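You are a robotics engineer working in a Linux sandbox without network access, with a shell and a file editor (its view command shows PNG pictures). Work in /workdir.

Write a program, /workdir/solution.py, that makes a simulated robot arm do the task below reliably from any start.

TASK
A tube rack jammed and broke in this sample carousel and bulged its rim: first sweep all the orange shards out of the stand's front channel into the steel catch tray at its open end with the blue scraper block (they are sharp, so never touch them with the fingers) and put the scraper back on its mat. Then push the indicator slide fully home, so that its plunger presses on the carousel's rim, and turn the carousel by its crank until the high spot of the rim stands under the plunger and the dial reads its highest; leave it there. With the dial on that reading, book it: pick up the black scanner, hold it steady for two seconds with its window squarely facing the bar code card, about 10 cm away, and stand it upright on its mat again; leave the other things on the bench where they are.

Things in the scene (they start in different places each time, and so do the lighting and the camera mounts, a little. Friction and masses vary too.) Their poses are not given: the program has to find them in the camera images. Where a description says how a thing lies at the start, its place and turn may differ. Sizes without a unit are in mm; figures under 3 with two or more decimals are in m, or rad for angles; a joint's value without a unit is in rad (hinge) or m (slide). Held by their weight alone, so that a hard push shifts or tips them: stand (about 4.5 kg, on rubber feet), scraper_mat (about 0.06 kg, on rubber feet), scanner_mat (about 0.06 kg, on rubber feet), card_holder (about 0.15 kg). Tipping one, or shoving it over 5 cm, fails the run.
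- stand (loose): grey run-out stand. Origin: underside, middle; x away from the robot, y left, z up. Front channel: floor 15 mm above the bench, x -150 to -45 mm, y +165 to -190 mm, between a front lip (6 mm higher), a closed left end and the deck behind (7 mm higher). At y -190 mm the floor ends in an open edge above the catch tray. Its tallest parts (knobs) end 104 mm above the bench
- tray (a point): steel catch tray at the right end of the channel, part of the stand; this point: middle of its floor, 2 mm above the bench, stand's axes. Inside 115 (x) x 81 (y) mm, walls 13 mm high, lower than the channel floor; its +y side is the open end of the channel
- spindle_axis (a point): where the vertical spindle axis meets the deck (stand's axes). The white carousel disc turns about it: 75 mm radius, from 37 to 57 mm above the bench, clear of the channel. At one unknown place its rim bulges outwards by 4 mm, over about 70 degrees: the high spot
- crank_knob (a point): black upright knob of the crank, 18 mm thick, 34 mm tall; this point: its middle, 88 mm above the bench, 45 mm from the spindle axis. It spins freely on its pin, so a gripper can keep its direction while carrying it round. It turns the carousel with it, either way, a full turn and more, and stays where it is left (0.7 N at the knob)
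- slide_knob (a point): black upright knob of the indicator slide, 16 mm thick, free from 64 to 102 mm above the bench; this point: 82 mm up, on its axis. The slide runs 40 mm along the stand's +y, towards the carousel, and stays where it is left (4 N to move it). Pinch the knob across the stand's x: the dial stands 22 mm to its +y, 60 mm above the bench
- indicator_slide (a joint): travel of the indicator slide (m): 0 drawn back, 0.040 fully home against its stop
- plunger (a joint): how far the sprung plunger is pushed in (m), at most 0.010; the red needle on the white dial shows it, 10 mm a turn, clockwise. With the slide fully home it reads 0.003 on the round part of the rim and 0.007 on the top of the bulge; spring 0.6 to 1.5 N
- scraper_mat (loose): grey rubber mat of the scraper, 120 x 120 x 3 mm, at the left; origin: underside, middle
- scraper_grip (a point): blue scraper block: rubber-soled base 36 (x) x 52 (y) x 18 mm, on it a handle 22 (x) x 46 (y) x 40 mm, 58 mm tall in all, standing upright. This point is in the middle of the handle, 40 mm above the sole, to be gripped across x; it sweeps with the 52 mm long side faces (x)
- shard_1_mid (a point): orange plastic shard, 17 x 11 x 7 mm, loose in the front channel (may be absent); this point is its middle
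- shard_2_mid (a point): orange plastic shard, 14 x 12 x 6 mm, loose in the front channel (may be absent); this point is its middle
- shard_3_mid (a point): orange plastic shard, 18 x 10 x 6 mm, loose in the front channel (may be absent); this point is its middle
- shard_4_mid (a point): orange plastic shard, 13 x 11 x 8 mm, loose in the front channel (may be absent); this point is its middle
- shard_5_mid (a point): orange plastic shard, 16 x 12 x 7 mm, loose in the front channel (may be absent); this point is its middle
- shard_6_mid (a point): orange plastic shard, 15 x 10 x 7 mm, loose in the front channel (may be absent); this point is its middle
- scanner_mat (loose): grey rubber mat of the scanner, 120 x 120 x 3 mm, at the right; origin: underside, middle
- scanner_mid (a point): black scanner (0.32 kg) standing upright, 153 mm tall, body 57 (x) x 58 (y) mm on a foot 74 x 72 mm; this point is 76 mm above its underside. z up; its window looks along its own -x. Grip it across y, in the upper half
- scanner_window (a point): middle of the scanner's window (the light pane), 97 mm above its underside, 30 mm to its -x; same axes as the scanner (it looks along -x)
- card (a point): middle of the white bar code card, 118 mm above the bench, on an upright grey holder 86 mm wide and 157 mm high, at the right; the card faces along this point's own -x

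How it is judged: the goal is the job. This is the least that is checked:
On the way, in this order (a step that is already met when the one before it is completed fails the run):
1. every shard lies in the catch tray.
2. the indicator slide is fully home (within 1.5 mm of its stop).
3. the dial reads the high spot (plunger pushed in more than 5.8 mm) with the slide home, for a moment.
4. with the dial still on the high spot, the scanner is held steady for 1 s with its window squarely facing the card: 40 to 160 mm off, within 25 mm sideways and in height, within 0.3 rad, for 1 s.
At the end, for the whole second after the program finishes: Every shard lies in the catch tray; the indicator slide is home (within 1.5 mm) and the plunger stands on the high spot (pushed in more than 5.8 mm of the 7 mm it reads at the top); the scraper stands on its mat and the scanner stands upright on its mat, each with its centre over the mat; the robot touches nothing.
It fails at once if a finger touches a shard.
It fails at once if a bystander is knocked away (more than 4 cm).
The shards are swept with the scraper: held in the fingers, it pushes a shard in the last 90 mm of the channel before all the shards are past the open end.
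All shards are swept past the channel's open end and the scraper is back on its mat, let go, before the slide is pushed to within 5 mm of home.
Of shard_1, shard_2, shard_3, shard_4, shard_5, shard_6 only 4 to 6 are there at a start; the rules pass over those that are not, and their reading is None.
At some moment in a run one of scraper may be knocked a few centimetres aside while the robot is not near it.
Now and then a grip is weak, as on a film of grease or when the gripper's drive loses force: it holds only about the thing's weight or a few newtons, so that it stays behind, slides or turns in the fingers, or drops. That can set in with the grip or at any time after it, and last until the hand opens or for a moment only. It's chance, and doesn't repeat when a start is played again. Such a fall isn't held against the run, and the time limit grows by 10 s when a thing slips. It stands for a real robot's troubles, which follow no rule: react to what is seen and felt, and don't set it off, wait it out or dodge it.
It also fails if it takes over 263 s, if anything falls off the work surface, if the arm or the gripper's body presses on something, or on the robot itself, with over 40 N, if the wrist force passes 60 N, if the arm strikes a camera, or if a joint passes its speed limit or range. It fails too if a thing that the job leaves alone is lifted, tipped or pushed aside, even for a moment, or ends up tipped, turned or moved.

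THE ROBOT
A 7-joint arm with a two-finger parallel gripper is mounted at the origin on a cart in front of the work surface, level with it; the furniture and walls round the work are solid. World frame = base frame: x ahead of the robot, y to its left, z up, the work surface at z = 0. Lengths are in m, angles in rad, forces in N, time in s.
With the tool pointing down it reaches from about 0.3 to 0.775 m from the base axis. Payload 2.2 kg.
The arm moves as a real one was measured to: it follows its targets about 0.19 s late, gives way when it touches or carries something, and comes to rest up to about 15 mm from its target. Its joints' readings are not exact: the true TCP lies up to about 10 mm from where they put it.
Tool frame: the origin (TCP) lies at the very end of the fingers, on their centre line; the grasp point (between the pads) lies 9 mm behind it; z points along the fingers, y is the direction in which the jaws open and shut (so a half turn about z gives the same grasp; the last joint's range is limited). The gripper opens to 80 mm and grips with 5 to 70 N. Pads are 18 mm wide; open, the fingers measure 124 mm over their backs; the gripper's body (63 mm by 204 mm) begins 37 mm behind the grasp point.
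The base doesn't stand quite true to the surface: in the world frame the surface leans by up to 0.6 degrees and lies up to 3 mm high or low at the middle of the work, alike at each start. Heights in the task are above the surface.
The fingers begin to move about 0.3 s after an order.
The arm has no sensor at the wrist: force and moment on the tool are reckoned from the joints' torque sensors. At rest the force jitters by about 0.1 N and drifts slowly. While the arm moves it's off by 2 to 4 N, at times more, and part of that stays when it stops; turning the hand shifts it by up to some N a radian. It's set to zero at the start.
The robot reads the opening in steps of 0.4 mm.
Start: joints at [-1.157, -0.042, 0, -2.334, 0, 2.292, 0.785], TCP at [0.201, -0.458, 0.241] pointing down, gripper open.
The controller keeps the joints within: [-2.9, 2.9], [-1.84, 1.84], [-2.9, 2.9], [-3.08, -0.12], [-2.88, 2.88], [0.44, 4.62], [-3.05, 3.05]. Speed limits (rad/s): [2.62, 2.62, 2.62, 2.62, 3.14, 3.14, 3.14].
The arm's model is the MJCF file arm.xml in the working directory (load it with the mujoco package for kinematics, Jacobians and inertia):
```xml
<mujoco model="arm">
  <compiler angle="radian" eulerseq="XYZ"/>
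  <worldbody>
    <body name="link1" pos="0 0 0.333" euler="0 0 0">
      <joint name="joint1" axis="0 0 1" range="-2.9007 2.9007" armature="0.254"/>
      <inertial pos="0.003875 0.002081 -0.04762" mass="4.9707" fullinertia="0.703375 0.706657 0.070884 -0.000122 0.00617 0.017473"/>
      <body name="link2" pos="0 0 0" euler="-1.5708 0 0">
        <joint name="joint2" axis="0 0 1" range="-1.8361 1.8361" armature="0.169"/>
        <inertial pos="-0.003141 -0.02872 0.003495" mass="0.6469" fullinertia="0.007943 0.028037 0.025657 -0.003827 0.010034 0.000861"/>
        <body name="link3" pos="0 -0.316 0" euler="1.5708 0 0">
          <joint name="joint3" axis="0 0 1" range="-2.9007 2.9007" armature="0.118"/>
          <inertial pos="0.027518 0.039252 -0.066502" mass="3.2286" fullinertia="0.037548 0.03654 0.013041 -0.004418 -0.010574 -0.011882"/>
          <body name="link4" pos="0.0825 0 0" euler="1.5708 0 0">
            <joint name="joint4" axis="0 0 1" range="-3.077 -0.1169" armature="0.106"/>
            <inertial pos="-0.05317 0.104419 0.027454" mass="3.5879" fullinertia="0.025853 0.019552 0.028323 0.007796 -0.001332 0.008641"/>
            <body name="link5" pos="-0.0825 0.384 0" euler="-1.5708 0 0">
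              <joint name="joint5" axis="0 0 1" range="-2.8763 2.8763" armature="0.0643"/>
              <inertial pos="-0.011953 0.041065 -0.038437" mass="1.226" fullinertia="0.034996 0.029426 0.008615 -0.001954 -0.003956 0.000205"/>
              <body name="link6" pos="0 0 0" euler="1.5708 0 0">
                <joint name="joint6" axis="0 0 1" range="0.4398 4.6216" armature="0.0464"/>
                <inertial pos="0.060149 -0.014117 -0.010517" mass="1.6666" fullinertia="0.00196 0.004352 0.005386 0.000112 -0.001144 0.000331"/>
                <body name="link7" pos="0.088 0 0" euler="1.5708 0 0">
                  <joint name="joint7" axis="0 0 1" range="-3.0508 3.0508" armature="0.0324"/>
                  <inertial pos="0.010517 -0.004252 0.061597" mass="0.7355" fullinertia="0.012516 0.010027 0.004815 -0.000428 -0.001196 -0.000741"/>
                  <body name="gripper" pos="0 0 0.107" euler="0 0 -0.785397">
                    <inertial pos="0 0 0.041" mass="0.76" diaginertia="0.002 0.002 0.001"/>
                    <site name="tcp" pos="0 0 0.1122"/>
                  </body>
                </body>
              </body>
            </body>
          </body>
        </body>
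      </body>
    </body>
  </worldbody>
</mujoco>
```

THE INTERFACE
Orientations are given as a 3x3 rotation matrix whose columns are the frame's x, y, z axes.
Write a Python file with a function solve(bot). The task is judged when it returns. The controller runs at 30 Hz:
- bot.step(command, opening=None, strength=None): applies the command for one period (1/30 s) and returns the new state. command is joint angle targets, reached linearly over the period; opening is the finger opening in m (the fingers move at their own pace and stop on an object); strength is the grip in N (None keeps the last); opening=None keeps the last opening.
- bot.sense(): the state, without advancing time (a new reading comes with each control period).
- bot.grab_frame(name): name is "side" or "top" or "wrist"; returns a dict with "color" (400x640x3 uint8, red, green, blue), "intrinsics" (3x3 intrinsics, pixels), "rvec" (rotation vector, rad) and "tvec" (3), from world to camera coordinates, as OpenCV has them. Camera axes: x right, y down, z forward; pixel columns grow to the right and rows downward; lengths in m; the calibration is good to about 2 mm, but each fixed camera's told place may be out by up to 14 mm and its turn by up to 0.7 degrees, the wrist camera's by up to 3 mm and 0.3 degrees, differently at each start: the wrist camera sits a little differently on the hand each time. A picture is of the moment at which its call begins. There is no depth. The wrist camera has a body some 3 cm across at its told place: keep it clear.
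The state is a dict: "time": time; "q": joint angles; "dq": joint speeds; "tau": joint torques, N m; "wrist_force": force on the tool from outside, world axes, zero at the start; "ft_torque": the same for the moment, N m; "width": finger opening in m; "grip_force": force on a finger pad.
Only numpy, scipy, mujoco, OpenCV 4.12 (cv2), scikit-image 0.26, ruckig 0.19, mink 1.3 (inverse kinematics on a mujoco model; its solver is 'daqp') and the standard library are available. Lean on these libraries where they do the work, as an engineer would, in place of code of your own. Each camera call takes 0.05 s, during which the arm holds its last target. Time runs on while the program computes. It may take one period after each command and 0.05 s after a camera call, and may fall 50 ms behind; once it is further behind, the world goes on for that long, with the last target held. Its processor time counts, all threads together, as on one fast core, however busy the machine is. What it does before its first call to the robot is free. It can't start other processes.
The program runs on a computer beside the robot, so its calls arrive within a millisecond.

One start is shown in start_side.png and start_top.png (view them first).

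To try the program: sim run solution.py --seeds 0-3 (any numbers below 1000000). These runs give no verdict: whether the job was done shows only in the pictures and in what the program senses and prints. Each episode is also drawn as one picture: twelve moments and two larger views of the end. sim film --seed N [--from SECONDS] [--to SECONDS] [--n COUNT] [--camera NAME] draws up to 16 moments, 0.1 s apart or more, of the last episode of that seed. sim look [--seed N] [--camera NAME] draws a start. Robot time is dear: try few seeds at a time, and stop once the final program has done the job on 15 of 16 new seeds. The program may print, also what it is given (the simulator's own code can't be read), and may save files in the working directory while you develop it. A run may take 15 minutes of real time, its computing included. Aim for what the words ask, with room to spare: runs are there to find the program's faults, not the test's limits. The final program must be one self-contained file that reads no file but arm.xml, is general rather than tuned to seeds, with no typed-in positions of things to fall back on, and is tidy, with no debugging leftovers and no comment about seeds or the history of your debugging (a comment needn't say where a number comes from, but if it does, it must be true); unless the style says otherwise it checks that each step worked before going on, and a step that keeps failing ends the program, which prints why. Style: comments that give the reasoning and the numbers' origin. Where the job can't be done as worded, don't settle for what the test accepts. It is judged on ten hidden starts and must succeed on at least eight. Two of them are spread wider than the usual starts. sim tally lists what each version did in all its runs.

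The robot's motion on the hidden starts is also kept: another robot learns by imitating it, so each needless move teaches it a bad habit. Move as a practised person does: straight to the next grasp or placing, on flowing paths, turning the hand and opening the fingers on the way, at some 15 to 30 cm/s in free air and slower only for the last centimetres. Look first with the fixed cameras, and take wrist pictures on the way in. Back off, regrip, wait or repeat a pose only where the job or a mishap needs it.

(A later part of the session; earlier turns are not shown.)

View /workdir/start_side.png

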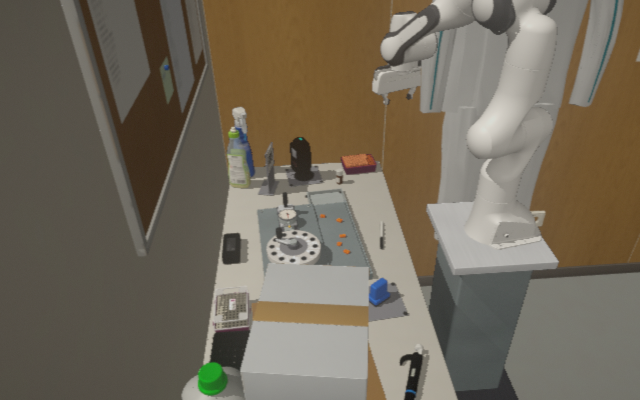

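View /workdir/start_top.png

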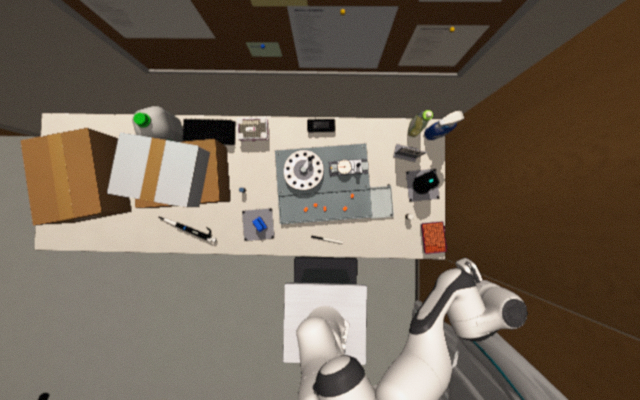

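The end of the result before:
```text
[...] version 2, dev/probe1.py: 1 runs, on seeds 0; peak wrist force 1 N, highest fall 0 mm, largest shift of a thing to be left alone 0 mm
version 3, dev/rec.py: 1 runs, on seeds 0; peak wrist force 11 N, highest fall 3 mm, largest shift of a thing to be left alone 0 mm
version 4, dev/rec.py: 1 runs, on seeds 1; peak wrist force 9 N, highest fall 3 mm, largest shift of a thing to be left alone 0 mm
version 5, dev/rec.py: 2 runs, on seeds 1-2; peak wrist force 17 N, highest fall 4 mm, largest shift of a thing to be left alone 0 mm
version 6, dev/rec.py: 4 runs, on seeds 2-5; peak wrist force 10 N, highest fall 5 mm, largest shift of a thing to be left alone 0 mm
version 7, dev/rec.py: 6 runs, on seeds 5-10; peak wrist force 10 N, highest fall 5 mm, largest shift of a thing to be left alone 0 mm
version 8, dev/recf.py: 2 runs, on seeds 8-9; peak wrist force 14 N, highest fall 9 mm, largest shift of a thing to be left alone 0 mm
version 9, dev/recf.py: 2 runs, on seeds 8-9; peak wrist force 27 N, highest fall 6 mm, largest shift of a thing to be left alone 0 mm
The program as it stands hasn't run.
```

```bash
cd /workdir && sed -n 305,360p src/d_job.py; cat dev/util.py; ls dev pics
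```

View /workdir/start_side.png

View /workdir/start_top.png

```text
            self.look_for_scraper()
        raise Failure("could not pick up the scraper")

    def look_for_scraper(self):
        """Let go, rise straight up and find the scraper anew."""
        self.let_go(OPENING)
        self.rise_to(OVER_KNOBS)
        if not self.calibration.marks_used:
            self.survey_carousel()
        near = self.arm.pose[[0, 1, 3]]
        found = find_scraper(self.wrist_view(), near, 0.2)
        if found is None:
            found = find_scraper(self.top_view(), near, 0.45)
        if found is None:               # hidden by the arm, perhaps: go on to where it was last
            found = self.scraper
        self.scraper = found

    def check_scraper(self, view):
        """Held firmly, the block's end stays put within a pixel; 5 are a slip of 1.5 to 4 mm."""
        end = blade_end(view)
        if end is None or abs(end[1] - self.blade[1]) > 5:
            raise Slipped

    def scraper_pose(self, x, y):
        """The hand's pose that stands the scraper here, square to the channel."""
        return np.array([x - self.blade_offset, y, self.scraper_ground((x, y)) + SCRAPER_GRIP_Z - 0.0005, 0])

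    def carry_scraper(self):
        """Take the scraper behind the shards that are left, or to its mat if there are none.

        The pictures on the way may show more shards, so the goal can still change. Returns the
        lane, or None at the mat.
        """
        arm = self.arm

        def plan():
            if not self.shards:
                return None, self.scraper_pose(*self.mat[:2])
            x, y = plan_lane(self.shards)
            return x, self.scraper_pose(np.clip(x, *lane_limits(0.005)), y)     # land clear of the walls

        def look(view):
            self.check_scraper(view)
            self.note_shards(view)
            return np.linalg.norm(plan()[1] - arm.goal) > 0.004

        arm.yielding, arm.push = np.zeros(3), np.zeros(3)
        lane, goal = plan()
        carry_z = SCRAPER_CARRY_Z
        if self.swept:                  # only back onto the mat: no walls to cross
            carry_z = goal[2] + 0.015
        clear_z = carry_z - 0.006
        arrival = self.hop(goal, carry_z, clear_z, clear_z, speed=0.24)
        while self.play(arrival, look):
            lane, goal = plan()
            if np.linalg.norm(goal - arm.goal) < 0.008 + 0.04 * (arrival - arm.clock):
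import pickle,cv2,numpy as np,mujoco,sys
np.set_printoptions(precision=4,suppress=True,linewidth=200)
m=mujoco.MjModel.from_xml_path('/workdir/arm.xml');d=mujoco.MjData(m)
def fk(q):
    d.qpos[:]=q;mujoco.mj_kinematics(m,d);return d.site_xpos[0].copy(),d.site_xmat[0].reshape(3,3).copy()
def grid(L,n):
    L=list(L)
    while len(L)%n: L.append(L[0]*0)
    return np.vstack([np.hstack(L[i:i+n]) for i in range(0,len(L),n)])
def save(n,im): cv2.imwrite('/workdir/pics/'+n+'.png',im[:,:,::-1] if im.ndim==3 else im)
COL=[(220,0,0),(0,150,0),(0,0,230),(200,140,0),(160,0,160),(0,160,160),(0,0,0)]
def plot(t,rows,name='p',W=1800,H=190):
    out=[]
    for lab,Y in rows:
        Y=np.asarray(Y,float).reshape(len(t),-1);im=np.full((H,W,3),255,np.uint8)
        lo,hi=np.nanmin(Y),np.nanmax(Y);hi+=1e-9
        X=(t-t[0])/(t[-1]-t[0])*(W-80)+70;fy=lambda y:H-12-(y-lo)/(hi-lo)*(H-24)
        st=1 if t[-1]-t[0]<40 else 5
        for s in range(int(t[0])+1,int(t[-1])+1):
            if s%st: continue
            x=int((s-t[0])/(t[-1]-t[0])*(W-80)+70);cv2.line(im,(x,0),(x,H),(225,225,225));cv2.putText(im,str(s),(x,H-2),0,.35,(0,0,0))
        for y in np.linspace(lo,hi,5): cv2.putText(im,f'{y:.4g}',(0,int(fy(y))+4),0,.4,(0,0,0));cv2.line(im,(60,int(fy(y))),(W,int(fy(y))),(235,235,235))
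        if lo<0<hi: cv2.line(im,(60,int(fy(0))),(W,int(fy(0))),(150,150,150))
        for k in range(Y.shape[1]): cv2.polylines(im,[np.c_[X,fy(Y[:,k])].astype(np.int32)],False,COL[k%7],1,cv2.LINE_AA)
        cv2.putText(im,lab,(80,14),0,.5,(0,0,0));out.append(im)
    save(name,np.vstack(out))
def ortho(f,z,cx,cy,w,h,res,yaw=0):
    R=cv2.Rodrigues(f['rvec'])[0];c,s=np.cos(yaw),np.sin(yaw)
    A=np.array([[c,-s,cx],[s,c,cy],[0,0,1]])@np.array([[0,-res,h/2],[-res,0,w/2],[0,0,1]]);A[2]=[0,0,z]
    M=R@A; M[:,2]+=f['tvec']
    return cv2.warpPerspective(f['color'],f['intrinsics']@M,(int(w/res),int(h/res)),flags=cv2.WARP_INVERSE_MAP|cv2.INTER_CUBIC)

def read_run(h):
    R=pickle.load(open(f'/workdir/data/run_{h}.pkl','rb'))
    for n,s,f in R['pics']:
        if f['color'].ndim<3: f['color']=cv2.imdecode(f['color'],1)
    return R
dev:
armsim.py
ba.py
ba2.py
build.sh
ed.py
f1.py
load.py
probe0.py
probe1.py
rec.py
rec_tail.py
recf.py
show.py
t_off.py
t_off2.py
t_servo.py
t_tilt.py
t_tmp.py
t_top.py
tri.py
util.py
v0.py
v1.py
v2.py
v3.py
v4.py
v5.py
x.py
y.py

pics:
a.png
b.png
film_13_0.png
film_14_0.png
film_15_1.png
film_17_1.png
film_17_2.png
film_21_2.png
film_21_3.png
film_21_4.png
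film_21_5.png
film_27_10.png
film_27_5.png
film_27_6.png
film_27_7.png
film_27_8.png
film_27_9.png
film_29_8.png
film_29_9.png
film_31_8.png
film_31_9.png
look_1.png
look_2.png
o.png
o2.png
p.png
part_0_2.png
part_1_2.png
part_2_8.png
s.png
t1.png
t2.png
w.png
w1.png
```

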